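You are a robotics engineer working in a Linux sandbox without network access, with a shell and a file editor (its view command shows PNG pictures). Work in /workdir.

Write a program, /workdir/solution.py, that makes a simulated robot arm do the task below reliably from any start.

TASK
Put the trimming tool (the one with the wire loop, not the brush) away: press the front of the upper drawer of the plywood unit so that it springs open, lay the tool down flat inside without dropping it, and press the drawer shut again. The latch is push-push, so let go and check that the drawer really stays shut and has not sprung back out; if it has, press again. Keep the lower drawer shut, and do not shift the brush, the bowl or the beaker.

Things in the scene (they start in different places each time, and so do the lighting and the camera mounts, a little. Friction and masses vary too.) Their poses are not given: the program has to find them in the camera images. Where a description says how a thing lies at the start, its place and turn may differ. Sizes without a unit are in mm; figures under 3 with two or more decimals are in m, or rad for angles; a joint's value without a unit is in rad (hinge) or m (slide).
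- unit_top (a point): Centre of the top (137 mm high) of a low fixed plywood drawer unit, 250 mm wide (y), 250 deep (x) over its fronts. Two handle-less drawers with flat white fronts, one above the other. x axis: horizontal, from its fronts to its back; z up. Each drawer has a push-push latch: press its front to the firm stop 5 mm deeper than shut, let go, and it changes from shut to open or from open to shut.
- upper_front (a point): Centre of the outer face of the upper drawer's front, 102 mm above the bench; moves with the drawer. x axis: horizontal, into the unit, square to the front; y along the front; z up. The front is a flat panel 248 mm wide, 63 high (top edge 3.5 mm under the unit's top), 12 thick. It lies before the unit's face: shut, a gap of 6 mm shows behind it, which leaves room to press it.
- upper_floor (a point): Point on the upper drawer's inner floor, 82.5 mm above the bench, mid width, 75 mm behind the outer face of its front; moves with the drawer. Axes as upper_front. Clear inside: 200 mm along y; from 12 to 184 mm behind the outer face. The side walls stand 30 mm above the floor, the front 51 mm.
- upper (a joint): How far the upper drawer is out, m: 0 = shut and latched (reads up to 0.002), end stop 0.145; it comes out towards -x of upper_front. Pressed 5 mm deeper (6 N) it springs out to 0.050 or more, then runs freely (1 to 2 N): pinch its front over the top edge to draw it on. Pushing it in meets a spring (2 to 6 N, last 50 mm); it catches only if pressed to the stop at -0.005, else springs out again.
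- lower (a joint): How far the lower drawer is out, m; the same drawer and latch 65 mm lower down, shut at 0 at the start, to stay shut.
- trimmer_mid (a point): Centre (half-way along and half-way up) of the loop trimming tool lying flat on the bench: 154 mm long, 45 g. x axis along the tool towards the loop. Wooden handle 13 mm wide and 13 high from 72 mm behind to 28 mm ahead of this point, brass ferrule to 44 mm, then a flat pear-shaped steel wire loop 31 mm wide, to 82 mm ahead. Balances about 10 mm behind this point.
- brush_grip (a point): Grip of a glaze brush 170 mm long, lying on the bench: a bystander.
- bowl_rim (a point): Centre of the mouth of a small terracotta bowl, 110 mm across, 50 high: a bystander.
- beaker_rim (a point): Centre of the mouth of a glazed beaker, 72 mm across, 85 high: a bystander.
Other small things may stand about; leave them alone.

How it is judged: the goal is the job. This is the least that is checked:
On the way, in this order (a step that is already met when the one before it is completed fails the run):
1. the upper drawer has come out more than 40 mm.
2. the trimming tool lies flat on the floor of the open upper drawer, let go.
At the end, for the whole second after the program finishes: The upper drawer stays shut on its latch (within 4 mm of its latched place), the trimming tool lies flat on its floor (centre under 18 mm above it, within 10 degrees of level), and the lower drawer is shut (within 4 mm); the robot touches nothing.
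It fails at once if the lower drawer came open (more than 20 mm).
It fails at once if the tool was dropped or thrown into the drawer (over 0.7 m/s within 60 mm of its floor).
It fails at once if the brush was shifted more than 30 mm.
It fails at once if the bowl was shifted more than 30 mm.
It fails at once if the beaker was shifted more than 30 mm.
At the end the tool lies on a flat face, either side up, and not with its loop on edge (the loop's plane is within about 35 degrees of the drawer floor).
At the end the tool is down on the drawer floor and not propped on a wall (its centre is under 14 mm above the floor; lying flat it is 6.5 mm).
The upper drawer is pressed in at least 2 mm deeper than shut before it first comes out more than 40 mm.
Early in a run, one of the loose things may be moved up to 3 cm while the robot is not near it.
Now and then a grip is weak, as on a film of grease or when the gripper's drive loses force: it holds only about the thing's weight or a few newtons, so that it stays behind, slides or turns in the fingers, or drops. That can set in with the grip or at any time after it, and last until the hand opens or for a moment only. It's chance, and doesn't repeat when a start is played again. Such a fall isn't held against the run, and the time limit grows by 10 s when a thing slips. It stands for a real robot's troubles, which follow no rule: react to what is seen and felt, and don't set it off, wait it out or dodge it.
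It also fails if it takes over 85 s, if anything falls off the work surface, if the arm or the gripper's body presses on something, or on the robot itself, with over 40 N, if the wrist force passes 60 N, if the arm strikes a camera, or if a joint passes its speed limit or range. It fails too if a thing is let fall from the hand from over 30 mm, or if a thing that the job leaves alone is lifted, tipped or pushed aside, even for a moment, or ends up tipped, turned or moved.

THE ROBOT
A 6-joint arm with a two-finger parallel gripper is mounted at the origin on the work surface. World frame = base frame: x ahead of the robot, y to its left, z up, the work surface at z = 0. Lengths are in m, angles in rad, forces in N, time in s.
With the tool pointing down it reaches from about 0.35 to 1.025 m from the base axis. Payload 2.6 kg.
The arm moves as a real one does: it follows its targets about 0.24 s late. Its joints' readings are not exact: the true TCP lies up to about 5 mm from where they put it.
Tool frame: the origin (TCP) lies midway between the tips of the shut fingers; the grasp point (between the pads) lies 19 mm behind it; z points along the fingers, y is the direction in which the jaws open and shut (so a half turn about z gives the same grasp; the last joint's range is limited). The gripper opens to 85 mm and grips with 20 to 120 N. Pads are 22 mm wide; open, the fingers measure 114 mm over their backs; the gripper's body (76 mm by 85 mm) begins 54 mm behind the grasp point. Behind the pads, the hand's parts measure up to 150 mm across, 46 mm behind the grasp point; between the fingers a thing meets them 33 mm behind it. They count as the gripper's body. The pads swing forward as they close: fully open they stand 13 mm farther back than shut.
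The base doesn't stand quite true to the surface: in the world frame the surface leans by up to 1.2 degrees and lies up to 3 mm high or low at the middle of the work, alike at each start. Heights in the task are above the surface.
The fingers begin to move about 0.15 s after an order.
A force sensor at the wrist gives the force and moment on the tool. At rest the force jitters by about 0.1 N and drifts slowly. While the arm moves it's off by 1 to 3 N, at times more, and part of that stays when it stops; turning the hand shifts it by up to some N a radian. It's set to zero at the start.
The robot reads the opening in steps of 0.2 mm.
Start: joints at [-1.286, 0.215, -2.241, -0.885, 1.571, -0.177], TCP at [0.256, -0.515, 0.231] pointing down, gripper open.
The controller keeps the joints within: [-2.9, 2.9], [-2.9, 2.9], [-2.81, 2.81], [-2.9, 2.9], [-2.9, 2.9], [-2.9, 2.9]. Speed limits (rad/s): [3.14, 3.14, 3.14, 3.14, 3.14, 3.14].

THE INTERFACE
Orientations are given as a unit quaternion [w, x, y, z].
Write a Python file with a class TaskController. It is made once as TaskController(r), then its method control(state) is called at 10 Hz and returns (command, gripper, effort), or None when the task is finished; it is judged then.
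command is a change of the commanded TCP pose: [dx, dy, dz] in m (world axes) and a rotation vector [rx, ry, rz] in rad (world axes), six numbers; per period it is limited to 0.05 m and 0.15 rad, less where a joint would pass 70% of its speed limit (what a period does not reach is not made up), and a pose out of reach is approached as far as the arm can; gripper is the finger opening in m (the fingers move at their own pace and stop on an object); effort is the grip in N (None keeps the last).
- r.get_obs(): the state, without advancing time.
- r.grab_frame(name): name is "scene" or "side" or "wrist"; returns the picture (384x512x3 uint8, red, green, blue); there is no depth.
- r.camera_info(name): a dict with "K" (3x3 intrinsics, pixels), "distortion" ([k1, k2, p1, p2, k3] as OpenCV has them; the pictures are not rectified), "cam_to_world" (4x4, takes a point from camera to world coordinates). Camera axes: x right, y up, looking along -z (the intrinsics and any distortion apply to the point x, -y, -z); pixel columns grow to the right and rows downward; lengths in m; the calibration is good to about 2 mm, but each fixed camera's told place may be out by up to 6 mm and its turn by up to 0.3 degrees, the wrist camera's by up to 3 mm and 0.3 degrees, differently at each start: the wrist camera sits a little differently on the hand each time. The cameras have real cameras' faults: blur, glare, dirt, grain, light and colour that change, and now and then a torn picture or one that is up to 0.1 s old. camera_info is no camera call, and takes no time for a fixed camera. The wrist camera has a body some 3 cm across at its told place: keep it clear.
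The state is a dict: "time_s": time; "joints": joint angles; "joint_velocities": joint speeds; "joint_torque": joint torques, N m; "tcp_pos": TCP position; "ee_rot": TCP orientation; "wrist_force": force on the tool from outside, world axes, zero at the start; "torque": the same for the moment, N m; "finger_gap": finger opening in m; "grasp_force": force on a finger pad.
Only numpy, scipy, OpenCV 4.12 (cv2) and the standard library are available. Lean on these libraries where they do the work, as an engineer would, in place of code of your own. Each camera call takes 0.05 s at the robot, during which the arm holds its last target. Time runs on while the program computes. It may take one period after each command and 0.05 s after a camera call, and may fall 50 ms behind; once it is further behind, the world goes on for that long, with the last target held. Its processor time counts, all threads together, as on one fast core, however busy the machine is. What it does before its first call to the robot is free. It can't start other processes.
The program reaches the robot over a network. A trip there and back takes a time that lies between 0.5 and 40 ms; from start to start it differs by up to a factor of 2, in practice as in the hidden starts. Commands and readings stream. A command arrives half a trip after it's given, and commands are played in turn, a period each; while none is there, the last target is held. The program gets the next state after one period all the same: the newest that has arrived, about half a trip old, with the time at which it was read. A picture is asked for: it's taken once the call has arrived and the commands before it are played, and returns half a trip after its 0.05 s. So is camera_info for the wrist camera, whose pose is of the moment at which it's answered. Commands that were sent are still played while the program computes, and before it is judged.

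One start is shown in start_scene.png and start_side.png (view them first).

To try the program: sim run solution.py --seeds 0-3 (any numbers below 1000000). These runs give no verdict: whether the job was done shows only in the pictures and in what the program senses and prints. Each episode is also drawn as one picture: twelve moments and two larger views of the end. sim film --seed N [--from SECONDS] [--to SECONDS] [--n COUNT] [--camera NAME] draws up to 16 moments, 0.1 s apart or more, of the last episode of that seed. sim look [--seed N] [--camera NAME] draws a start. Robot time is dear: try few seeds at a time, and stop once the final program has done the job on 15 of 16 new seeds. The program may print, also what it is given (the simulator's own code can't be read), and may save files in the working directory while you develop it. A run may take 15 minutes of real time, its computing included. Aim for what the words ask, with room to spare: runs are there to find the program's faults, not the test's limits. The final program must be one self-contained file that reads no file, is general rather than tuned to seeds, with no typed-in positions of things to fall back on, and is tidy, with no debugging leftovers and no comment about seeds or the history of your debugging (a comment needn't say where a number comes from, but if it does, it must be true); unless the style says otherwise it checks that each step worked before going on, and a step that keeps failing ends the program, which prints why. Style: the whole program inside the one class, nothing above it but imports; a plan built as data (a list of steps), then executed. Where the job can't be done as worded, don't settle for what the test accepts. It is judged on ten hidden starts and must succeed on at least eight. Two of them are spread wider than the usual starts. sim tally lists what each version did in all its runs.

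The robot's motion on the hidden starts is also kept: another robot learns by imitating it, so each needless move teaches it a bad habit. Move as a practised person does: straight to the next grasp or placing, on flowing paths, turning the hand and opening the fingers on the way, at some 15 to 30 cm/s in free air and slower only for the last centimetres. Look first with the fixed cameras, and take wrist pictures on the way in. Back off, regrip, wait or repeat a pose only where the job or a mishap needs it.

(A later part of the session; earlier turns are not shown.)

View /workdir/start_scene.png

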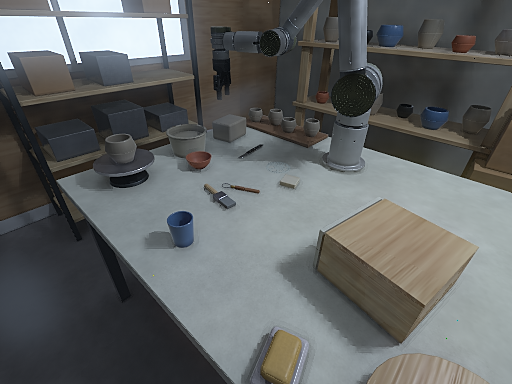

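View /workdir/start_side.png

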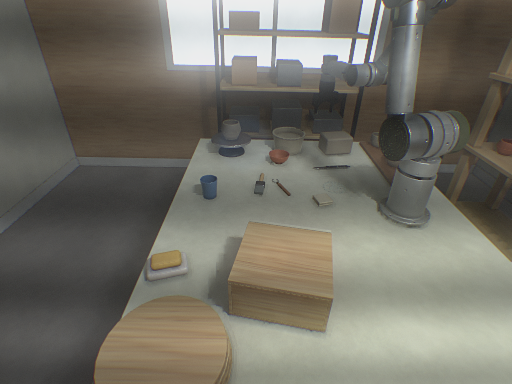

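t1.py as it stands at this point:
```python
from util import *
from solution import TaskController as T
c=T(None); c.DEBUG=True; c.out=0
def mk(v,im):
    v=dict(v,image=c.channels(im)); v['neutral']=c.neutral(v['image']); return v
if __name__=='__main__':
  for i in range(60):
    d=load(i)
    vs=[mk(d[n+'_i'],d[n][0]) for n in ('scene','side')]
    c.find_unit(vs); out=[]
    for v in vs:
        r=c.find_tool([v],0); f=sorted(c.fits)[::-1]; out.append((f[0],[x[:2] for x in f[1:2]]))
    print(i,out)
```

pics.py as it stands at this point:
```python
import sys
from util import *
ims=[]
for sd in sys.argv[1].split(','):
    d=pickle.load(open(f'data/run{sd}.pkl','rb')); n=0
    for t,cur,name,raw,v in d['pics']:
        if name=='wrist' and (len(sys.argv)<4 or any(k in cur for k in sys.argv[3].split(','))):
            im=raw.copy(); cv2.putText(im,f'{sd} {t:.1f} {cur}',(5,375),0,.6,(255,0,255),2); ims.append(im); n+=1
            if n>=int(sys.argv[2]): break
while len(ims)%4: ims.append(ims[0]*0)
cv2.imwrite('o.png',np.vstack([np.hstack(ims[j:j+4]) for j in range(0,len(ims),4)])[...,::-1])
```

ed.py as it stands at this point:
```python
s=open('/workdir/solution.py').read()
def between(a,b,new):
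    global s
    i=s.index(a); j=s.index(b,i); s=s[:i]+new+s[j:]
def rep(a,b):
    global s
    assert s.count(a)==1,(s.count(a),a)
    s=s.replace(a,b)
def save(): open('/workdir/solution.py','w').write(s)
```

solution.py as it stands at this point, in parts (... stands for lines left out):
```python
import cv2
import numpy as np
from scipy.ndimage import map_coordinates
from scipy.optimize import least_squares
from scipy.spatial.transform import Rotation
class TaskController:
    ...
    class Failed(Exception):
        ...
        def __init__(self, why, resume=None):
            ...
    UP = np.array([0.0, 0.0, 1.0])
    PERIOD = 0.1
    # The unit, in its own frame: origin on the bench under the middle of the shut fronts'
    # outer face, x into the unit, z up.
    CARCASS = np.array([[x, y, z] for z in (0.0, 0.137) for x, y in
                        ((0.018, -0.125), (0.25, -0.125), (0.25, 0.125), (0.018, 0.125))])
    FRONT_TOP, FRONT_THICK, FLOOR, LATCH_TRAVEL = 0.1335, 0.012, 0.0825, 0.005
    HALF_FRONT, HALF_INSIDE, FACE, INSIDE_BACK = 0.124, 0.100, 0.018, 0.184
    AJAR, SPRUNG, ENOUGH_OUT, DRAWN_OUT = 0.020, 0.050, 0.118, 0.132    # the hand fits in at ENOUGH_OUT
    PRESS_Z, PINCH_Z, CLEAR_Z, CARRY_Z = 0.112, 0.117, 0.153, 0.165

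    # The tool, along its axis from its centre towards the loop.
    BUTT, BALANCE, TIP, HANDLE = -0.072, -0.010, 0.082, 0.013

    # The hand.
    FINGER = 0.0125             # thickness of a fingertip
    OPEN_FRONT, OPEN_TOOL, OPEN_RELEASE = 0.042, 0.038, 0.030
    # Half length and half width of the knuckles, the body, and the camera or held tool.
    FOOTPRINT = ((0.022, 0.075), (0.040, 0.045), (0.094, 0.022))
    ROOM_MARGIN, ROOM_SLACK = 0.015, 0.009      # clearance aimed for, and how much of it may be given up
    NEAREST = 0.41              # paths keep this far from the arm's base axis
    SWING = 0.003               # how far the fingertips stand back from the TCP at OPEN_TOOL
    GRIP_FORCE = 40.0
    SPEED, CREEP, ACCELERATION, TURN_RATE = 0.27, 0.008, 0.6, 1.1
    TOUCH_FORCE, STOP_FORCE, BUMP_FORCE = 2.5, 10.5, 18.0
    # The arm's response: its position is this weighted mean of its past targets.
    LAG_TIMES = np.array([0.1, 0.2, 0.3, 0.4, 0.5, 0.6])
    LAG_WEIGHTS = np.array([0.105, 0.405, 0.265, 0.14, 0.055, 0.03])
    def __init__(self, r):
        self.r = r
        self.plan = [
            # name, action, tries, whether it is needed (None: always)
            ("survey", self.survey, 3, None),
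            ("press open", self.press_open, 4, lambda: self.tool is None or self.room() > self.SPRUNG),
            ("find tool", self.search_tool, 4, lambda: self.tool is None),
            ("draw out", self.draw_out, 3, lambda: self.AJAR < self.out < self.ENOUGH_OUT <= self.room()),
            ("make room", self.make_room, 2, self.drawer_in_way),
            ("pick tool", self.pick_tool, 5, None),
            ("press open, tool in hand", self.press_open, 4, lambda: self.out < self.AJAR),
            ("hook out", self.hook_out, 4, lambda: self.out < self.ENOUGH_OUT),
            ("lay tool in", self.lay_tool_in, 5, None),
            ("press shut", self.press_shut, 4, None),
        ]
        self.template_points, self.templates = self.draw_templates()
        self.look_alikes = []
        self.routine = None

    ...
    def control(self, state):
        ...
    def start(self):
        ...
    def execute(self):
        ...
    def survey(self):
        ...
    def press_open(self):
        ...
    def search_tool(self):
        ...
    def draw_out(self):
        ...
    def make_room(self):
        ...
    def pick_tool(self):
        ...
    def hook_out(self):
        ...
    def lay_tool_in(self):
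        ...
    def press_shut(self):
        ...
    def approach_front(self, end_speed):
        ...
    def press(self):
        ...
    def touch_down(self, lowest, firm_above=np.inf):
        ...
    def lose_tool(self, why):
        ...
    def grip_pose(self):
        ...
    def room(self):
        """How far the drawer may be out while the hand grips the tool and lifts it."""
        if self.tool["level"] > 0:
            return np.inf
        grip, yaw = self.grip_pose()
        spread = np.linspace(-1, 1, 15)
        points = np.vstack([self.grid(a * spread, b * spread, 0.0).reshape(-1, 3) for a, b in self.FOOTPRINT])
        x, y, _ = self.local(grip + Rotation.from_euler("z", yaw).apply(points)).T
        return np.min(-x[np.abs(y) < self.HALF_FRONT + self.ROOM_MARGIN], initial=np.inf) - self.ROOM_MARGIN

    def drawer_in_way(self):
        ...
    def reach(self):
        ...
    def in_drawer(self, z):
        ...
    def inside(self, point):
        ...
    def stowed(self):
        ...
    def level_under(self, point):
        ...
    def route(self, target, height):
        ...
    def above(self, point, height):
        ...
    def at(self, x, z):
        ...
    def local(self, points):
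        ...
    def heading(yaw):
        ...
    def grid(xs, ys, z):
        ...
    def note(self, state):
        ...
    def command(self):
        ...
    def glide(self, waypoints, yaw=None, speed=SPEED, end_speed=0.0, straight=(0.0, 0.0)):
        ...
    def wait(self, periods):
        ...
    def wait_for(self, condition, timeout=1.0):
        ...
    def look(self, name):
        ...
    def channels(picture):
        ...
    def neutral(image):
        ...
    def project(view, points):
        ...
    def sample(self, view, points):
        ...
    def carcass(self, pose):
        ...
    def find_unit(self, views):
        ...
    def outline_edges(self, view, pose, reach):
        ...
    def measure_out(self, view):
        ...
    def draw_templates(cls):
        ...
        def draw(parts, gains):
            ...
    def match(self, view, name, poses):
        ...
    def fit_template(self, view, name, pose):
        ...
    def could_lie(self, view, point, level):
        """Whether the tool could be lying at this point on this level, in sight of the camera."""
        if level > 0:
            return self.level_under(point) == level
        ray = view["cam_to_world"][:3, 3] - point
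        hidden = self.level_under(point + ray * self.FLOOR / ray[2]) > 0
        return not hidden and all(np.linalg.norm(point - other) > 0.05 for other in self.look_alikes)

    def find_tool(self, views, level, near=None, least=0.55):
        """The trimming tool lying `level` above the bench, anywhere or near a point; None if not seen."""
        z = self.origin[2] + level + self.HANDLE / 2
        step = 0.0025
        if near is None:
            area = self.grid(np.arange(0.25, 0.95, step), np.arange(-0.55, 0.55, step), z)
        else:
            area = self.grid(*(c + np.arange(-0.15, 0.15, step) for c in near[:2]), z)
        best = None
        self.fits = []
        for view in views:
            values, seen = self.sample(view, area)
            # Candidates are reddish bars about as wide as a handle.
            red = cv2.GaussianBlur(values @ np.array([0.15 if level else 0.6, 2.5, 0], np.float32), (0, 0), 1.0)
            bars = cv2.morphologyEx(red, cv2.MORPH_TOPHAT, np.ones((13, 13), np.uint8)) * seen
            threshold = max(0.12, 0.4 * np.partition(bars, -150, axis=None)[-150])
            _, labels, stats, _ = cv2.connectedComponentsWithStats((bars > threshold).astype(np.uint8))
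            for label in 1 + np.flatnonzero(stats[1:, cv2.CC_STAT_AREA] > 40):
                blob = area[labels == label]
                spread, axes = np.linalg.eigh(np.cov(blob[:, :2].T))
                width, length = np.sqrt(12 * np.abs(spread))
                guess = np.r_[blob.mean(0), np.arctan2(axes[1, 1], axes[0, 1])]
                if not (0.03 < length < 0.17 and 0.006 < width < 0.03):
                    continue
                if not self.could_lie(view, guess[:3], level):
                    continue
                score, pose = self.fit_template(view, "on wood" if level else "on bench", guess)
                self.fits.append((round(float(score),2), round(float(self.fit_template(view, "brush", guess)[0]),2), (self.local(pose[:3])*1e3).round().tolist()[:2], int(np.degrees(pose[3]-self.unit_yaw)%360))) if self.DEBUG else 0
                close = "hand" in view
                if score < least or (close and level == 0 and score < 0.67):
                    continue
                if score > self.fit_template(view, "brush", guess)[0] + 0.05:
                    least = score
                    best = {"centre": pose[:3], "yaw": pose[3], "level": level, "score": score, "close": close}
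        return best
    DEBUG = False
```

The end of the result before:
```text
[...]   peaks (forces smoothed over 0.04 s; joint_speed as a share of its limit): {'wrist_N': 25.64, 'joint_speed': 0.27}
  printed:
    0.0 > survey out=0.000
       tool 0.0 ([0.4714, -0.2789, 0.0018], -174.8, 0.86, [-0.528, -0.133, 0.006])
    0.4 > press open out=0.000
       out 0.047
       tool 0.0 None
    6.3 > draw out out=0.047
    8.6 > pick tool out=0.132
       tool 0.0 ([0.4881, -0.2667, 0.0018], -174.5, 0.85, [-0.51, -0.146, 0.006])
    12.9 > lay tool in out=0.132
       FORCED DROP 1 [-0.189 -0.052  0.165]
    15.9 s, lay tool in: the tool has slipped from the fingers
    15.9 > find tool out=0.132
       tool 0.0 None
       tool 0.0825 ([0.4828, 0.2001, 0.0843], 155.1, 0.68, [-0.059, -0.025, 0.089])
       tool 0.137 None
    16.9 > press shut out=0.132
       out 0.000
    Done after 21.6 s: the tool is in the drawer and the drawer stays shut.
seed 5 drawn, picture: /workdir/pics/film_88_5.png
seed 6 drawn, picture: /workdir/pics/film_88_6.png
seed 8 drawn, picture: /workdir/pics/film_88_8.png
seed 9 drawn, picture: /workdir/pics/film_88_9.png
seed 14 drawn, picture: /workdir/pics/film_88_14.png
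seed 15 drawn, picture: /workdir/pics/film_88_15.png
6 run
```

```bash
cd /workdir; cat > t3.py <<'E'
from t1 import *
import glob
for f in sorted(glob.glob('data/run[0-9]*.pkl')):
    d=pickle.load(open(f,'rb')); c.origin,c.inward,c.unit_yaw,c.wrist_mount=d['origin'],d['inward'],d['unit_yaw'],d['mount']; o=[]
    for t,cur,name,raw,v in d['pics']:
        if name!='wrist' or 'press' in cur: continue
        v=mk(v,raw); c.out=.132 if cur!='pick tool' else 0
        c.find_tool([v],0 if cur=='pick tool' else c.FLOOR,v['hand'][:3,3]); o.append((cur[:4],[x[:2] for x in sorted(c.fits)[::-1][:2]]))
    print(f[8:-4],*o)
E
python3 t3.py; python3 pics.py 5,6,15,9 3 lay,find
```

View /workdir/o.png

```text
0 ('pick', [(0.84, 0.51)]) ('lay ', [(0.72, 0.51)])
1 ('draw', []) ('pick', [(0.88, 0.53), (0.44, 0.37)]) ('lay ', [(0.89, 0.44)]) ('find', [(0.86, 0.44)]) ('pick', [(0.68, 0.49)]) ('lay ', [(0.82, 0.42)])
12 ('pick', [(0.85, 0.51)]) ('lay ', [(0.79, 0.42)])
14 ('pick', [(0.87, 0.54)]) ('find', []) ('pick', [(0.86, 0.51)]) ('lay ', [(0.68, 0.39)])
15 ('pick', [(0.85, 0.52), (0.47, 0.55)]) ('find', [(0.68, 0.3)])
2 ('draw', []) ('pick', [(0.77, 0.53), (0.55, 0.72)]) ('find', []) ('pick', [(0.8, 0.58), (0.58, 0.7)]) ('lay ', [(0.82, 0.51)]) ('find', [(0.82, 0.29)])
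3 ('pick', [(0.83, 0.58)]) ('lay ', [(0.71, 0.29)])
30 ('pick', [(0.79, 0.61)]) ('lay ', [(0.82, 0.42)])
4 ('pick', [(0.85, 0.51)]) ('lay ', [(0.82, 0.3)])
44 ('pick', [(0.82, 0.6)]) ('lay ', [(0.78, 0.34)])
5 ('pick', [(0.79, 0.47)]) ('lay ', [(0.55, 0.48)]) ('find', [(0.75, 0.32)])
53 ('pick', [(0.84, 0.62)]) ('lay ', [(0.79, 0.36)])
56 ('pick', [(0.9, 0.53)]) ('lay ', [(0.74, 0.33)])
6 ('pick', [(0.79, 0.58)]) ('find', [(0.57, 0.46)])
7 ('pick', [(0.83, 0.5)]) ('lay ', [(0.73, 0.36)])
8 ('pick', [(0.87, 0.46), (0.53, 0.71)]) ('find', [(0.77, 0.42)])
9 ('pick', [(0.76, 0.55)]) ('find', []) ('pick', [(0.72, 0.49)]) ('pick', [(0.74, 0.53)]) ('lay ', [(0.75, 0.35)])
```

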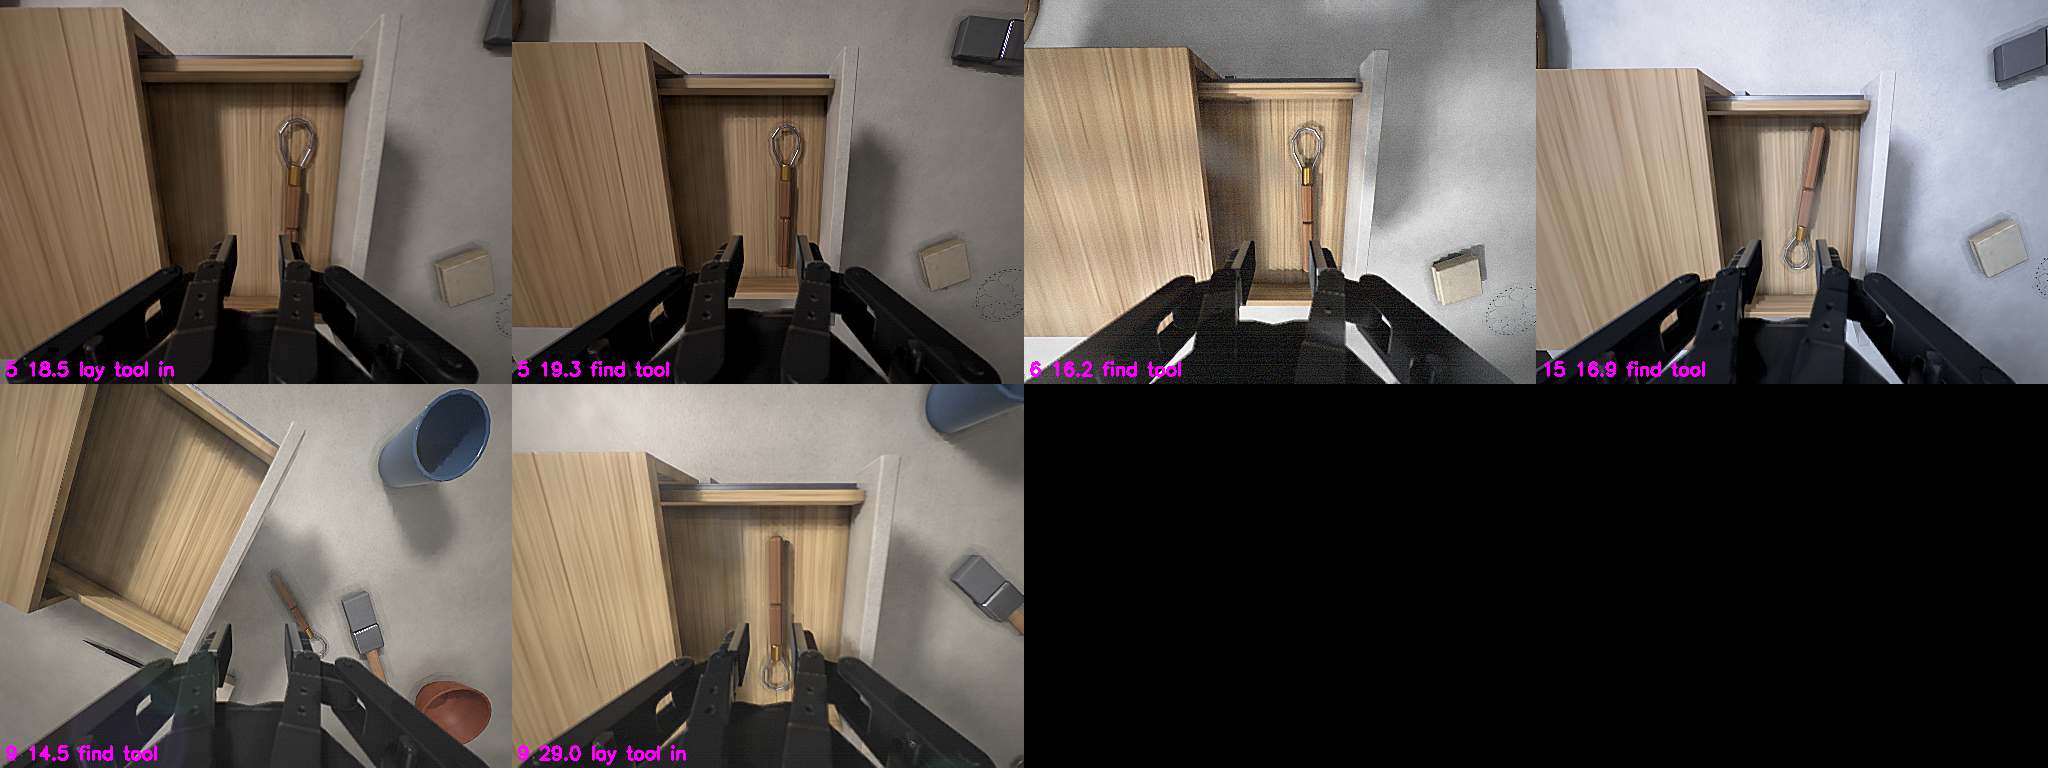

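```bash
cd /workdir; cat > t4.py <<'E'
from t1 import *
res=[]
for i in range(60):
    d=load(i); vs=[mk(d[n+'_i'],d[n][0]) for n in ('scene','side')]; c.out=0
    c.find_unit(vs); c.tool=c.find_tool(vs,0); t=c.tool; g,y=c.grip_pose()
    best=(0,None)
    for v in vs:
        c.find_tool([v],0)
        for f in c.fits:
            p=c.origin+np.array(f[2]+[6])*1e-3@np.array([c.inward,np.cross(c.UP,c.inward),c.UP]); yw=c.unit_yaw+np.radians(f[3])
            if np.linalg.norm(p-t['centre'])>.04 and f[1]>best[0]:
                best=c.fit_template(v,'brush',np.r_[p-.022*c.heading(yw),yw])
    if best[1] is None: continue
    b=best[1]; P=np.vstack([c.grid(np.linspace(-.09,-.012,20),np.linspace(-.009,.009,5),0).reshape(-1,3),c.grid(np.linspace(-.012,.08,20),np.linspace(-.02,.02,5),0).reshape(-1,3)])
    from scipy.spatial.transform import Rotation as R
    Q=R.from_euler('z',-y).apply(b[:3]+R.from_euler('z',b[3]).apply(P)-g)
    dist=np.hypot(np.maximum(abs(Q[:,0])-.011,0),np.maximum(abs(Q[:,1])-.032,0)).min()
    dt=np.hypot(np.maximum(abs(Q[:,0])-.08,0),np.maximum(abs(Q[:,1])-.007,0)).min()
    res.append((round(float(dist)*1e3),round(float(dt)*1e3),i,round(float(best[0]),2)))
print(sorted(res)[:14])
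E
python3 t4.py
```

```text
[(19, 44, 54, 0.79), (25, 34, 22, 0.77), (45, 39, 9, 0.81), (47, 39, 14, 0.81), (47, 65, 11, 0.83), (48, 47, 38, 0.85), (53, 55, 26, 0.84), (60, 66, 30, 0.82), (61, 62, 2, 0.84), (61, 83, 50, 0.78), (63, 86, 43, 0.78), (65, 28, 10, 0.79), (69, 17, 15, 0.78), (70, 53, 35, 0.83)]
```

```bash
cd /workdir; cp solution.py with_debug.py; python3 - <<'E'
from ed import *
import re
rep("        self.fits = []\n","")
between("                self.fits.append(",'''                close = "hand"''',"")
rep("    DEBUG = False\n","")
between('''                close = "hand" in view''','''        return best''','''                if score < least:
                    continue
                if level == 0 and score < max(0.6, self.fit_template(view, "brush", guess)[0] + 0.1):
                    continue
                least = score
                best = {"centre": pose[:3], "yaw": pose[3], "level": level, "score": score, "close": "hand" in view}
''')
rep("least=0.55","least=0.48")
between("    # Half length and half width","    ROOM_MARGIN",'''    # Seen from above in the hand's frame, (x from, x to, half width) of the knuckles, body and camera.
    FOOTPRINT = ((-0.022, 0.022, 0.075), (-0.040, 0.040, 0.045), (0.0, 0.088, 0.023))
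''')
between("        spread = np.linspace(-1, 1, 15)","        return np.min(-x",'''
        def cover(box, origin, turn):
            points = self.grid(np.linspace(box[0], box[1], 15), np.linspace(-box[2], box[2], 15), 0.0)
            return origin + Rotation.from_euler("z", turn).apply(points.reshape(-1, 3))

        tool = cover((self.BUTT, self.TIP, self.HANDLE), self.tool["centre"], self.tool["yaw"])
        x, y, _ = self.local(np.vstack([tool] + [cover(box, grip, yaw) for box in self.FOOTPRINT])).T
''')
rep("lambda: self.out < self.ENOUGH_OUT),","lambda: self.out < self.ENOUGH_OUT - self.ROOM_SLACK),")
rep("0.153, 0.165","0.153, 0.172")
save()
E
cat -n solution.py; awk 'length>120' solution.py
```

```text
     1	import cv2
     2	import numpy as np
     3	from scipy.ndimage import map_coordinates
     4	from scipy.optimize import least_squares
     5	from scipy.spatial.transform import Rotation
     6	
     7	
     8	class TaskController:
     9	    """Puts the loop trimming tool away in the upper push-push drawer.
    10	
    11	    The hand points down throughout and its jaws move along the drawer's travel, so one
    12	    orientation serves for pressing, pinching the front and laying the tool in.
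    13	    Steps are generators that yield once per control period and raise Failed on a mishap;
    14	    one may return the name of the step to go on with.
    15	    """
    16	
    17	    class Failed(Exception):
    18	        """A step did not work; `resume` names the step to go on with (default: the same)."""
    19	
    20	        def __init__(self, why, resume=None):
    21	            super().__init__(why)
    22	            self.resume = resume
    23	
    24	    UP = np.array([0.0, 0.0, 1.0])
    25	    PERIOD = 0.1
    26	
    27	    # The unit, in its own frame: origin on the bench under the middle of the shut fronts'
    28	    # outer face, x into the unit, z up.
    29	    CARCASS = np.array([[x, y, z] for z in (0.0, 0.137) for x, y in
    30	                        ((0.018, -0.125), (0.25, -0.125), (0.25, 0.125), (0.018, 0.125))])
    31	    FRONT_TOP, FRONT_THICK, FLOOR, LATCH_TRAVEL = 0.1335, 0.012, 0.0825, 0.005
    32	    HALF_FRONT, HALF_INSIDE, FACE, INSIDE_BACK = 0.124, 0.100, 0.018, 0.184
    33	    AJAR, SPRUNG, ENOUGH_OUT, DRAWN_OUT = 0.020, 0.050, 0.118, 0.132    # the hand fits in at ENOUGH_OUT
    34	    PRESS_Z, PINCH_Z, CLEAR_Z, CARRY_Z = 0.112, 0.117, 0.153, 0.172
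    35	
    36	    # The tool, along its axis from its centre towards the loop.
    37	    BUTT, BALANCE, TIP, HANDLE = -0.072, -0.010, 0.082, 0.013
    38	
    39	    # The hand.
    40	    FINGER = 0.0125             # thickness of a fingertip
    41	    OPEN_FRONT, OPEN_TOOL, OPEN_RELEASE = 0.042, 0.038, 0.030
    42	    # Seen from above in the hand's frame, (x from, x to, half width) of the knuckles, body and camera.
    43	    FOOTPRINT = ((-0.022, 0.022, 0.075), (-0.040, 0.040, 0.045), (0.0, 0.088, 0.023))
    44	    ROOM_MARGIN, ROOM_SLACK = 0.015, 0.009      # clearance aimed for, and how much of it may be given up
    45	    NEAREST = 0.41              # paths keep this far from the arm's base axis
    46	    SWING = 0.003               # how far the fingertips stand back from the TCP at OPEN_TOOL
    47	    GRIP_FORCE = 40.0
    48	    SPEED, CREEP, ACCELERATION, TURN_RATE = 0.27, 0.008, 0.6, 1.1
    49	    TOUCH_FORCE, STOP_FORCE, BUMP_FORCE = 2.5, 10.5, 18.0
    50	    # The arm's response: its position is this weighted mean of its past targets.
    51	    LAG_TIMES = np.array([0.1, 0.2, 0.3, 0.4, 0.5, 0.6])
    52	    LAG_WEIGHTS = np.array([0.105, 0.405, 0.265, 0.14, 0.055, 0.03])
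    53	
    54	    def __init__(self, r):
    55	        self.r = r
    56	        self.plan = [
    57	            # name, action, tries, whether it is needed (None: always)
    58	            ("survey", self.survey, 3, None),
    59	            ("press open", self.press_open, 4, lambda: self.tool is None or self.room() > self.SPRUNG),
    60	            ("find tool", self.search_tool, 4, lambda: self.tool is None),
    61	            ("draw out", self.draw_out, 3, lambda: self.AJAR < self.out < self.ENOUGH_OUT <= self.room()),
    62	            ("make room", self.make_room, 2, self.drawer_in_way),
    63	            ("pick tool", self.pick_tool, 5, None),
    64	            ("press open, tool in hand", self.press_open, 4, lambda: self.out < self.AJAR),
    65	            ("hook out", self.hook_out, 4, lambda: self.out < self.ENOUGH_OUT - self.ROOM_SLACK),
    66	            ("lay tool in", self.lay_tool_in, 5, None),
    67	            ("press shut", self.press_shut, 4, None),
    68	        ]
    69	        self.template_points, self.templates = self.draw_templates()
    70	        self.look_alikes = []
    71	        self.routine = None
    72	
    73	    # ------------------------------------------------------------------ running the plan
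    74	
    75	    def control(self, state):
    76	        self.note(state)
    77	        if self.routine is None:
    78	            self.start()
    79	        try:
    80	            next(self.routine)
    81	        except StopIteration:
    82	            return None
    83	        return self.command(), self.opening, self.GRIP_FORCE
    84	
    85	    def start(self):
    86	        self.goal = self.position.copy()
    87	        self.yaw = self.sent_yaw = np.arctan2(self.axes[1, 0], self.axes[0, 0])
    88	        self.speed, self.opening = 0.0, self.gap
    89	        self.sent = [np.r_[self.time, self.goal]]
    90	        self.droop = np.zeros(3)
    91	        self.in_contact = self.holding = False
    92	        self.wrist_info = self.r.camera_info("wrist")
    93	        hand = np.eye(4)
    94	        hand[:3, :3], hand[:3, 3] = self.axes, self.position
    95	        self.wrist_mount = np.linalg.inv(hand) @ self.wrist_info["cam_to_world"]
    96	        self.routine = self.execute()
    97	
    98	    def execute(self):
    99	        names = [name for name, *_ in self.plan]
   100	        failures = dict.fromkeys(names, 0)
   101	        index = 0
   102	        while index < len(self.plan):
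   103	            name, action, tries, needed = self.plan[index]
   104	            try:
   105	                jump = (yield from action()) if needed is None or needed() else None
   106	                index = names.index(jump) if jump else index + 1
   107	            except self.Failed as failure:
   108	                print(f"{self.time:.1f} s, {name}: {failure}")
   109	                failures[name] += 1
   110	                if failures[name] == tries:
   111	                    print(f"Giving up: '{name}' failed {tries} times.")
   112	                    return
   113	                index = names.index(failure.resume or name)
   114	        print(f"Done after {self.time:.1f} s: the tool is in the drawer and the drawer stays shut.")
   115	
   116	    # ------------------------------------------------------------------ the steps
   117	
   118	    def survey(self):
   119	        """Find the unit and the tool with the fixed cameras."""
   120	        views = [self.look(name) for name in ("scene", "side")]
   121	        self.find_unit(views)
   122	        self.out = 0.0
   123	        self.tool = self.find_tool(views, 0.0)
   124	        self.opening = 0.0
   125	        yield
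   126	
   127	    def press_open(self):
   128	        """Press the shut front, give way as it springs out and rise above it."""
   129	        yield from self.press()
   130	        back = -self.SPRUNG - self.reach() - 0.008
   131	        top = self.at(back, self.CARRY_Z) if self.holding else self.at(self.FRONT_THICK / 3 - self.SPRUNG, self.CLEAR_Z)
   132	        yield from self.glide([self.at(back, self.PRESS_Z), top], speed=0.16)
   133	        self.in_contact = False
   134	        yield from self.wait_for(lambda: self.local(self.position)[2] > self.FRONT_TOP - 0.008)
   135	        if not self.holding:
   136	            self.opening = self.OPEN_FRONT
   137	        yield
   138	        views = [self.look(name) for name in ("scene", "wrist")]
   139	        self.out = self.measure_out(views[1])
   140	        if self.out < self.AJAR:
   141	            raise self.Failed("the drawer has not sprung open")
   142	        if self.tool is not None and not self.holding:
   143	            self.tool = self.find_tool(views, 0.0, self.tool["centre"], least=0.72) or self.tool
   144	
   145	    def search_tool(self):
   146	        """Look for a lost tool on the bench, in the drawer and on the unit."""
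   147	        yield from self.glide([self.above(self.goal, 0.10 if self.local(self.goal)[0] < -0.25 else 0.18)])
   148	        yield from self.wait(3)
   149	        for cameras in (["wrist"], ["scene", "side"]):
   150	            views = [self.look(name) for name in cameras]
   151	            found = [self.find_tool(views, level) for level in (0.0, self.FLOOR, self.CARCASS[-1, 2])]
   152	            self.tool = max(filter(None, found), key=lambda tool: tool["score"], default=None)
   153	            if self.tool is not None:
   154	                return "press shut" if self.stowed() else None
   155	        yield from self.glide([self.above(self.goal, 0.2), self.at(-self.out - 0.05, 0.26)], self.unit_yaw)
   156	        raise self.Failed("the tool is nowhere to be seen")
   157	
   158	    def draw_out(self):
   159	        """Pinch the front over its top edge, ease the grip so that it cannot bind, and draw it on."""
   160	        middle, play = self.FRONT_THICK / 2, 0.002
   161	        self.opening = self.OPEN_FRONT
   162	        yield from self.wait_for(lambda: self.gap > 0.02)
   163	        yield from self.glide(self.route(self.at(middle - self.out, self.PINCH_Z), self.CLEAR_Z - 0.005),
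   164	                              self.unit_yaw, speed=0.15)
   165	        self.opening = 0.0
   166	        yield from self.wait_for(lambda: self.gap < self.FRONT_THICK + 0.015)
   167	        yield from self.wait(2)
   168	        if abs(self.gap - self.FRONT_THICK) > 0.004:
   169	            yield from self.glide([self.above(self.goal, self.CLEAR_Z)])
   170	            yield from self.wait(3)
   171	            self.out = self.measure_out(self.look("wrist"))
   172	            raise self.Failed("the fingers missed the front", "press open" if self.out < self.AJAR else None)
   173	        self.opening = self.FRONT_THICK + 2 * play
   174	        self.out = min(self.DRAWN_OUT, self.room())
   175	        end = middle - play - self.out
   176	        yield from self.glide([self.at(end, self.PINCH_Z)], speed=0.16)
   177	        yield from self.wait_for(lambda: self.local(self.position)[0] < end + 0.012)
   178	        self.opening = self.OPEN_TOOL
   179	        yield
   180	
   181	    def make_room(self):
   182	        """Push the drawer back, or shut if its spring leaves no choice, to uncover a tool that lies close to it."""
   183	        if self.room() < -self.ROOM_SLACK:
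   184	            raise self.Failed("the tool lies too close to the unit to be gripped", "find tool")
   185	        if self.room() < self.SPRUNG:
   186	            yield from self.press_shut()
   187	            return
   188	        out = max(self.room() - 0.005, self.SPRUNG)
   189	        yield from self.approach_front(0.06)
   190	        yield from self.glide([self.at(-out - self.FINGER, self.PRESS_Z)], speed=0.15)
   191	        yield from self.glide([self.at(-out - self.FINGER - 0.012, self.CLEAR_Z)])
   192	        self.out = out
   193	
   194	    def pick_tool(self):
   195	        """Come down over the tool, feel for what it lies on and grip it where it balances."""
   196	        self.opening = self.OPEN_TOOL
   197	        grip, yaw = self.grip_pose()
   198	        hover = grip + 0.07 * self.UP
   199	        if np.linalg.norm((grip - self.goal)[:2]) < 0.03:
   200	            yield from self.glide([hover], yaw, end_speed=0.05)
   201	        else:
   202	            yield from self.glide(self.route(hover, self.CLEAR_Z), yaw, end_speed=0.1, straight=(0.04, 0.07))
   203	        expected = self.tool
   204	        for _ in range(2):
   205	            self.tool = self.find_tool([self.look("wrist")], expected["level"], expected["centre"])
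   206	            if self.tool is not None:
   207	                break
   208	            yield from self.wait(3)
   209	        else:
   210	            if expected["score"] < 0.75:
   211	                self.look_alikes.append(expected["centre"])
   212	            raise self.Failed("the tool is not where it was taken to be", "find tool")
   213	        if self.stowed():
   214	            return "press shut"
   215	        if self.drawer_in_way():
   216	            raise self.Failed("the drawer is in the way", "make room")
   217	        grip, yaw = self.grip_pose()
   218	        yield from self.glide([grip + 0.035 * self.UP, grip + 0.003 * self.UP], yaw, speed=0.15,
   219	                              end_speed=self.CREEP, straight=(0.0, 0.02))
   220	        yield from self.touch_down(grip[2] - 0.018)
   221	        surface = self.position[2] + self.SWING
   222	        self.goal[2] = surface + 0.0015
   223	        self.opening = 0.0
   224	        yield from self.wait_for(lambda: self.gap < self.HANDLE + 0.004)
   225	        yield from self.wait(1)
   226	        self.in_contact = False
   227	        self.underside = self.position[2] - surface
   228	        self.loop_side = np.sign(self.heading(self.yaw) @ self.heading(self.tool["yaw"]))
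   229	        if not abs(self.gap - self.HANDLE) < 0.004:
   230	            self.lose_tool("the fingers missed the handle")
   231	        self.holding = True
   232	
   233	    def hook_out(self):
   234	        """With the tool in hand, dip the fingers behind the front and draw the drawer on."""
   235	        yield from self.glide(self.route(self.in_drawer(self.PINCH_Z), self.CARRY_Z), self.unit_yaw,
   236	                              straight=(0.11, 0.07))
   237	        travel = self.local(self.goal)[0] - (self.FRONT_THICK - self.DRAWN_OUT + self.reach())
   238	        yield from self.glide([self.goal - travel * self.inward], speed=0.12)
   239	        self.out = self.DRAWN_OUT
   240	
   241	    def lay_tool_in(self):
   242	        """Set the tool down in the middle of the drawer's open floor, let go and see that it lies there."""
   243	        rest = self.in_drawer(self.FLOOR + self.underside)
   244	        over = rest + 0.008 * self.UP
   245	        hooked = self.inside(self.goal) and self.local(self.goal)[2] > self.FLOOR + 0.02
   246	        path = [self.in_drawer(self.PINCH_Z), over] if hooked else self.route(over, self.CARRY_Z)
   247	        yield from self.glide(path, self.unit_yaw, end_speed=self.CREEP, straight=(0.11, 0.09))
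   248	        yield from self.touch_down(rest[2] - 0.015, firm_above=rest[2] + 0.007)
   249	        self.goal[2] = self.position[2]
   250	        self.opening, self.holding = self.OPEN_RELEASE, False
   251	        yield from self.wait_for(lambda: self.gap > self.HANDLE + 0.003)
   252	        self.in_contact = False
   253	        top = self.above(self.goal, self.CLEAR_Z)
   254	        yield from self.glide([top, top - 0.025 * self.inward], end_speed=0.15)
   255	        self.tool = self.find_tool([self.look("wrist")], self.FLOOR, near=rest)
   256	        if not self.stowed():
   257	            self.lose_tool("the tool is not seen lying on the drawer's floor")
   258	
   259	    def press_shut(self):
   260	        """Push the drawer home, let go and see that it stays there."""
   261	        yield from self.press()
   262	        yield from self.glide([self.at(-0.05, self.PRESS_Z), self.at(-0.075, self.CLEAR_Z)], speed=0.16)
< truncated lines 263-495 >
...)
   496	            turn = Rotation.from_matrix(self.axes @ earlier[2].T) ** share
   497	            hand[:3, :3] = turn.as_matrix() @ earlier[2]
   498	            view.update(cam_to_world=hand @ self.wrist_mount, hand=hand, gap=self.gap)
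   499	        else:
   500	            view = dict(self.r.camera_info(name))
   501	        view["image"] = self.channels(picture)
   502	        view["neutral"] = self.neutral(view["image"])
   503	        return view
   504	
   505	    @staticmethod
   506	    def channels(picture):
   507	        """Warmth, redness beyond that of pale wood, and brightness, from the logs of the colours."""
   508	        logs = np.log(cv2.GaussianBlur(picture.astype(np.float32), (0, 0), 0.8) + 12)
   509	        return cv2.transform(logs, np.array([[1, 0, -1], [0.65, -1, 0.35], [1 / 3, 1 / 3, 1 / 3]]))
   510	
   511	    @staticmethod
   512	    def neutral(image):
   513	        """The warmth of grey in this light: that of the coolest well-lit quarter of the picture."""
   514	        pixels = image[::4, ::4].reshape(-1, 3)
   515	        return np.percentile(pixels[pixels[:, 2] >= np.percentile(pixels[:, 2], 40), 0], 20)
   516	
   517	    @staticmethod
   518	    def project(view, points):
   519	        """Pixels of world points."""
   520	        pose, matrix = np.asarray(view["cam_to_world"]), np.asarray(view["K"])
   521	        k1, k2, p1, p2, k3 = view["distortion"]
   522	        p = (points - pose[:3, 3]) @ pose[:3, :3]
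   523	        depth = np.maximum(-p[..., 2], 1e-3)
   524	        x, y = np.clip(p[..., 0] / depth, -1.4, 1.4), np.clip(-p[..., 1] / depth, -1.4, 1.4)
   525	        r = x * x + y * y
   526	        radial = 1 + r * (k1 + r * (k2 + r * k3))
   527	        x, y = (x * radial + 2 * p1 * x * y + p2 * (r + 2 * x * x),
   528	                y * radial + 2 * p2 * x * y + p1 * (r + 2 * y * y))
   529	        return np.stack([matrix[0, 0] * x + matrix[0, 2], matrix[1, 1] * y + matrix[1, 2]], -1)
   530	
   531	    def sample(self, view, points):
   532	        """The channels at a 2-D array of world points, and which of the points are in sight."""
   533	        pixels = self.project(view, points).astype(np.float32)
   534	        values = cv2.remap(view["image"], pixels, None, cv2.INTER_LINEAR, borderMode=cv2.BORDER_REPLICATE)
   535	        rows, columns = view["image"].shape[:2]
   536	        u, v = pixels[..., 0], pixels[..., 1]
   537	        seen = (u > 0) & (u < columns - 1) & (v > 0) & (v < rows - 1)
   538	        if "hand" in view:
   539	            # Where each line of sight crosses the plane of the fingertips.
   540	            eye = self.wrist_mount[:3, 3]
   541	            ray = (points - view["hand"][:3, 3]) @ view["hand"][:3, :3] - eye
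   542	            x, y = (eye[i] - ray[..., i] * eye[2] / ray[..., 2] for i in (0, 1))
   543	            seen &= (x > 0.017) | ((np.abs(y) < view["gap"] / 2 - 0.005) & (x > -0.045))
   544	        return values, seen
   545	
   546	    def carcass(self, pose):
   547	        x, y, z, yaw = pose
   548	        return Rotation.from_euler("z", yaw).apply(self.CARCASS) + [x, y, z]
   549	
   550	    def find_unit(self, views):
   551	        """Fit the carcass to the outline of the plywood in the fixed cameras."""
   552	        bench = self.grid(np.arange(0.2, 0.95, 0.004), np.arange(-0.5, 0.7, 0.004), 0.0)
   553	        # The footprint is where a column of the unit's height looks wooden in every view.
   554	        warmth = []
   555	        for view in views:
   556	            layers = [self.sample(view, bench + z * self.UP)[0][..., 0] for z in (0.005, 0.07, 0.132)]
   557	            warmth.append(np.min(layers, axis=0) - np.median(layers[0]))
   558	        warmth = np.min(warmth, axis=0)
   559	        wood = (warmth > 0.5 * np.percentile(warmth, 97)).astype(np.uint8)
   560	        wood = cv2.morphologyEx(wood, cv2.MORPH_OPEN, cv2.getStructuringElement(cv2.MORPH_ELLIPSE, (9, 9)))
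   561	        count, labels, stats, _ = cv2.connectedComponentsWithStats(wood)
   562	        if count < 2:
   563	            raise self.Failed("the unit is nowhere to be seen")
   564	        footprint = bench[labels == 1 + stats[1:, cv2.CC_STAT_AREA].argmax()]
   565	        centre, _, angle = cv2.minAreaRect(footprint[:, :2].astype(np.float32))
   566	        # The fronts face along the bench, away from the side camera.
   567	        yaw = np.radians((angle - 45) % 90 + 45)
   568	        pose = np.r_[np.r_[centre, 0] - self.CARCASS[:, 0].mean() * self.heading(yaw), yaw]
   569	        for reach in (14, 7, 4):
   570	            edges = [self.outline_edges(view, pose, reach) for view in views]
   571	            fit = least_squares(lambda p: np.concatenate([
   572	                ((self.project(view, mix @ self.carcass(p)) - found) * normals).sum(1)
   573	                for view, (mix, normals, found) in zip(views, edges)]), pose, loss="soft_l1", f_scale=0.7)
   574	            pose = fit.x
   575	        if np.sum(np.abs(fit.fun) < 2) < 80:
   576	            raise self.Failed("the unit's outline does not fit")
   577	        # The fitted height is about as uncertain as the bench's own, so it counts half.
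   578	        self.origin, self.inward = pose[:3] * [1, 1, 0.5], self.heading(pose[3])
   579	        self.unit_yaw = pose[3] - np.pi / 2
   580	
   581	    def outline_edges(self, view, pose, reach):
   582	        """Points of the carcass's outline (as mixes of its corners), their outward normals and
   583	        the pixels within `reach` of them at which the wood ends."""
   584	        corners = self.project(view, self.carcass(pose))
   585	        first = cv2.convexHull(corners.astype(np.float32), returnPoints=False).ravel()
   586	        second = np.roll(first, -1)
   587	        t = np.linspace(0.08, 0.92, 16)[:, None]
   588	        mix = np.vstack([np.eye(8)[i] * (1 - t) + np.eye(8)[j] * t for i, j in zip(first, second)])
   589	        sides = np.repeat(corners[second] - corners[first], len(t), axis=0)
   590	        normals = sides[:, ::-1] * [1, -1] / np.linalg.norm(sides, axis=1)[:, None]
   591	        pixels = self.project(view, mix @ self.carcass(pose))
   592	        offsets = np.arange(-reach, reach + 0.1, 0.25)
   593	        lines = pixels[:, None] + offsets[:, None] * normals[:, None]
   594	        inner, outer = (map_coordinates(view["image"][..., 0], (lines + d * normals[:, None]).T[::-1],
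   595	                                        order=1, mode="nearest").T for d in (-1.5, 1.5))
   596	        drop = inner - outer
   597	        good = drop.max(1) > 0.08
   598	        return mix[good], normals[good], lines[np.arange(len(lines)), drop.argmax(1)][good]
   599	
   600	    def measure_out(self, view):
   601	        """How far the upper drawer is out, from where its wood gives way to its white front; 0 if none shows."""
   602	        xs = np.arange(-0.165, 0.06, 0.001)
   603	        strip = self.grid(xs, np.arange(0.02, 0.09, 0.002), self.FRONT_TOP)
   604	        values, seen = self.sample(view, self.origin + strip @ np.array(
   605	            [self.inward, self.heading(self.unit_yaw), self.UP]))
   606	        known = seen.mean(0) > 0.5
   607	        xs, warmth = xs[known], np.median(values[..., 0], axis=0)[known]
   608	        # Brightly lit wood looks pale, so the outermost lasting rise in warmth counts, however small.
   609	        for i in range(10, np.searchsorted(xs[:-25], self.FACE)):
   610	            before = max(warmth[i - 10:i - 2].mean(), view["neutral"])
   611	            if min(warmth[i + 2], np.percentile(warmth[i + 2:i + 25], 15)) > before + 0.08:
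   612	                edge = xs[i - 2 + np.argmax(np.diff(warmth[i - 2:i + 10]))]
   613	                return max(0.0, self.FRONT_THICK - edge)
   614	        return 0.0
   615	
   616	    @classmethod
   617	    def draw_templates(cls):
   618	        """Points round a tool in its own frame and, for each thing to be recognised, how the
   619	        channels there differ from the background and how much each channel counts."""
   620	        def draw(parts, gains):
   621	            picture = np.zeros((100, 440, 3), np.float32)       # 0.5 mm a pixel
   622	            for outline, colour in parts:                       # outlines in mm
   623	                pixels = ((np.array(outline) + [132, 25]) * 2).astype(np.int32)
   624	                if len(outline) == 2:
   625	                    cv2.rectangle(picture, *pixels, colour, -1)
   626	                else:
   627	                    cv2.polylines(picture, [pixels], False, colour, 4)
   628	            picture = cv2.resize(cv2.GaussianBlur(picture, (0, 0), 3), (88, 20), interpolation=cv2.INTER_AREA)
   629	            return picture.reshape(-1, 3), np.array(gains)
   630	
   631	        half = [(44, 4), (58, 13), (68, 15), (78, 10), (82, 0)]
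   632	        trimmer = (half + [(x, -y) for x, y in half[::-1]], [(28, -5), (44, 5)], [(-72, -7), (28, 7)])
   633	        brush = ([(-90, -8), (-12, 8)], [(-12, -19), (78, 19)])
   634	        templates = {
   635	            "on bench": draw(zip(trimmer, [(0, 0, -0.7), (0.8, -0.06, -0.2), (0.6, 0.13, -0.7)]), (1, 3, 0.45)),
   636	            "on wood": draw(zip(trimmer, [(-0.5, 0, -0.1), (0.3, -0.06, 0), (0.15, 0.13, -0.4)]), (1, 5, 0.15)),
   637	            "brush": draw(zip(brush, [(0.6, 0.04, -0.25), (-0.1, 0, -0.7)]), (1, 3, 0.45)),
   638	        }
   639	        # Centred on the handle, so that a tool is judged on the same patch either way round.
   640	        points = cls.grid((np.arange(88) + 0.5) * 0.0025 - 0.132, (np.arange(20) + 0.5) * 0.0025 - 0.025, 0.0)
   641	        return points.reshape(-1, 3), templates
   642	
   643	    def match(self, view, name, poses):
   644	        """Correlation of a template with the view for each pose (x, y, z, yaw), over what is in sight."""
   645	        template, gains = self.templates[name]
   646	        cos, sin = np.cos(poses[:, 3:]), np.sin(poses[:, 3:])
   647	        a, b, _ = self.template_points.T
   648	        points = poses[:, None, :3] + np.stack([cos * a - sin * b, sin * a + cos * b, 0 * cos * a], -1)
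   649	        values, seen = self.sample(view, points)
   650	        seen &= values[..., 0] > view["neutral"] - 0.25      # anything bluer is the beaker, in the way
   651	        share = seen / np.maximum(seen.sum(1, keepdims=True), 1)
   652	        image, model = values * gains, template * gains
   653	        image_mean, model_mean = np.einsum("np,npc->nc", share, image), share @ model
   654	        cross = (share * np.einsum("npc,pc->np", image, model)).sum(1) - (image_mean * model_mean).sum(1)
   655	        image_var = (share * np.einsum("npc,npc->np", image, image)).sum(1) - (image_mean ** 2).sum(1)
   656	        model_var = share @ (model ** 2).sum(1) - (model_mean ** 2).sum(1)
   657	        in_sight = seen @ np.abs(template[:, 1]) / np.abs(template[:, 1]).sum()
   658	        return cross / np.sqrt((image_var + 0.003) * (model_var + 1e-6)) * np.minimum(1, in_sight / 0.6)
   659	
   660	    def fit_template(self, view, name, pose):
   661	        """The best score and pose for a handle seen at `pose`, either way round."""
   662	        fits = []
   663	        for start in (pose, pose + [0, 0, 0, np.pi]):
   664	            slides = np.arange(-0.02, 0.085, 0.008)[:, None] * np.r_[self.heading(start[3]), 0]
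   665	            scores = self.match(view, name, start + slides)
   666	            start = start + slides[scores.argmax()]
   667	            for size in (0.004, 0.002, 0.002, 0.001, 0.001) if scores.max() > 0.35 else ():
   668	                moves = size * np.array([np.r_[self.heading(start[3]), 0],
   669	                                         np.r_[self.heading(start[3] + np.pi / 2) / 2, 0], [0, 0, 0, 12]])
   670	                scores = self.match(view, name, start + np.vstack([np.zeros(4), moves, -moves]))
   671	                better = np.maximum(scores[1:4], scores[4:]) > scores[0]
   672	                start = start + (np.sign(scores[1:4] - scores[4:]) * better) @ moves
   673	            fits.append((scores.max(), start))
   674	        return max(fits, key=lambda fit: fit[0])
   675	
   676	    def could_lie(self, view, point, level):
   677	        """Whether the tool could be lying at this point on this level, in sight of the camera."""
   678	        if level > 0:
   679	            return self.level_under(point) == level
   680	        ray = view["cam_to_world"][:3, 3] - point
   681	        hidden = self.level_under(point + ray * self.FLOOR / ray[2]) > 0
   682	        return not hidden and all(np.linalg.norm(point - other) > 0.05 for other in self.look_alikes)
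   683	
   684	    def find_tool(self, views, level, near=None, least=0.48):
   685	        """The trimming tool lying `level` above the bench, anywhere or near a point; None if not seen."""
   686	        z = self.origin[2] + level + self.HANDLE / 2
   687	        step = 0.0025
   688	        if near is None:
   689	            area = self.grid(np.arange(0.25, 0.95, step), np.arange(-0.55, 0.55, step), z)
   690	        else:
   691	            area = self.grid(*(c + np.arange(-0.15, 0.15, step) for c in near[:2]), z)
   692	        best = None
   693	        for view in views:
   694	            values, seen = self.sample(view, area)
   695	            # Candidates are reddish bars about as wide as a handle.
   696	            red = cv2.GaussianBlur(values @ np.array([0.15 if level else 0.6, 2.5, 0], np.float32), (0, 0), 1.0)
   697	            bars = cv2.morphologyEx(red, cv2.MORPH_TOPHAT, np.ones((13, 13), np.uint8)) * seen
   698	            threshold = max(0.12, 0.4 * np.partition(bars, -150, axis=None)[-150])
   699	            _, labels, stats, _ = cv2.connectedComponentsWithStats((bars > threshold).astype(np.uint8))
   700	            for label in 1 + np.flatnonzero(stats[1:, cv2.CC_STAT_AREA] > 40):
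   701	                blob = area[labels == label]
   702	                spread, axes = np.linalg.eigh(np.cov(blob[:, :2].T))
   703	                width, length = np.sqrt(12 * np.abs(spread))
   704	                guess = np.r_[blob.mean(0), np.arctan2(axes[1, 1], axes[0, 1])]
   705	                if not (0.03 < length < 0.17 and 0.006 < width < 0.03):
   706	                    continue
   707	                if not self.could_lie(view, guess[:3], level):
   708	                    continue
   709	                score, pose = self.fit_template(view, "on wood" if level else "on bench", guess)
   710	                if score < least:
   711	                    continue
   712	                if level == 0 and score < max(0.6, self.fit_template(view, "brush", guess)[0] + 0.1):
   713	                    continue
   714	                least = score
   715	                best = {"centre": pose[:3], "yaw": pose[3], "level": level, "score": score, "close": "hand" in view}
   716	        return best
```

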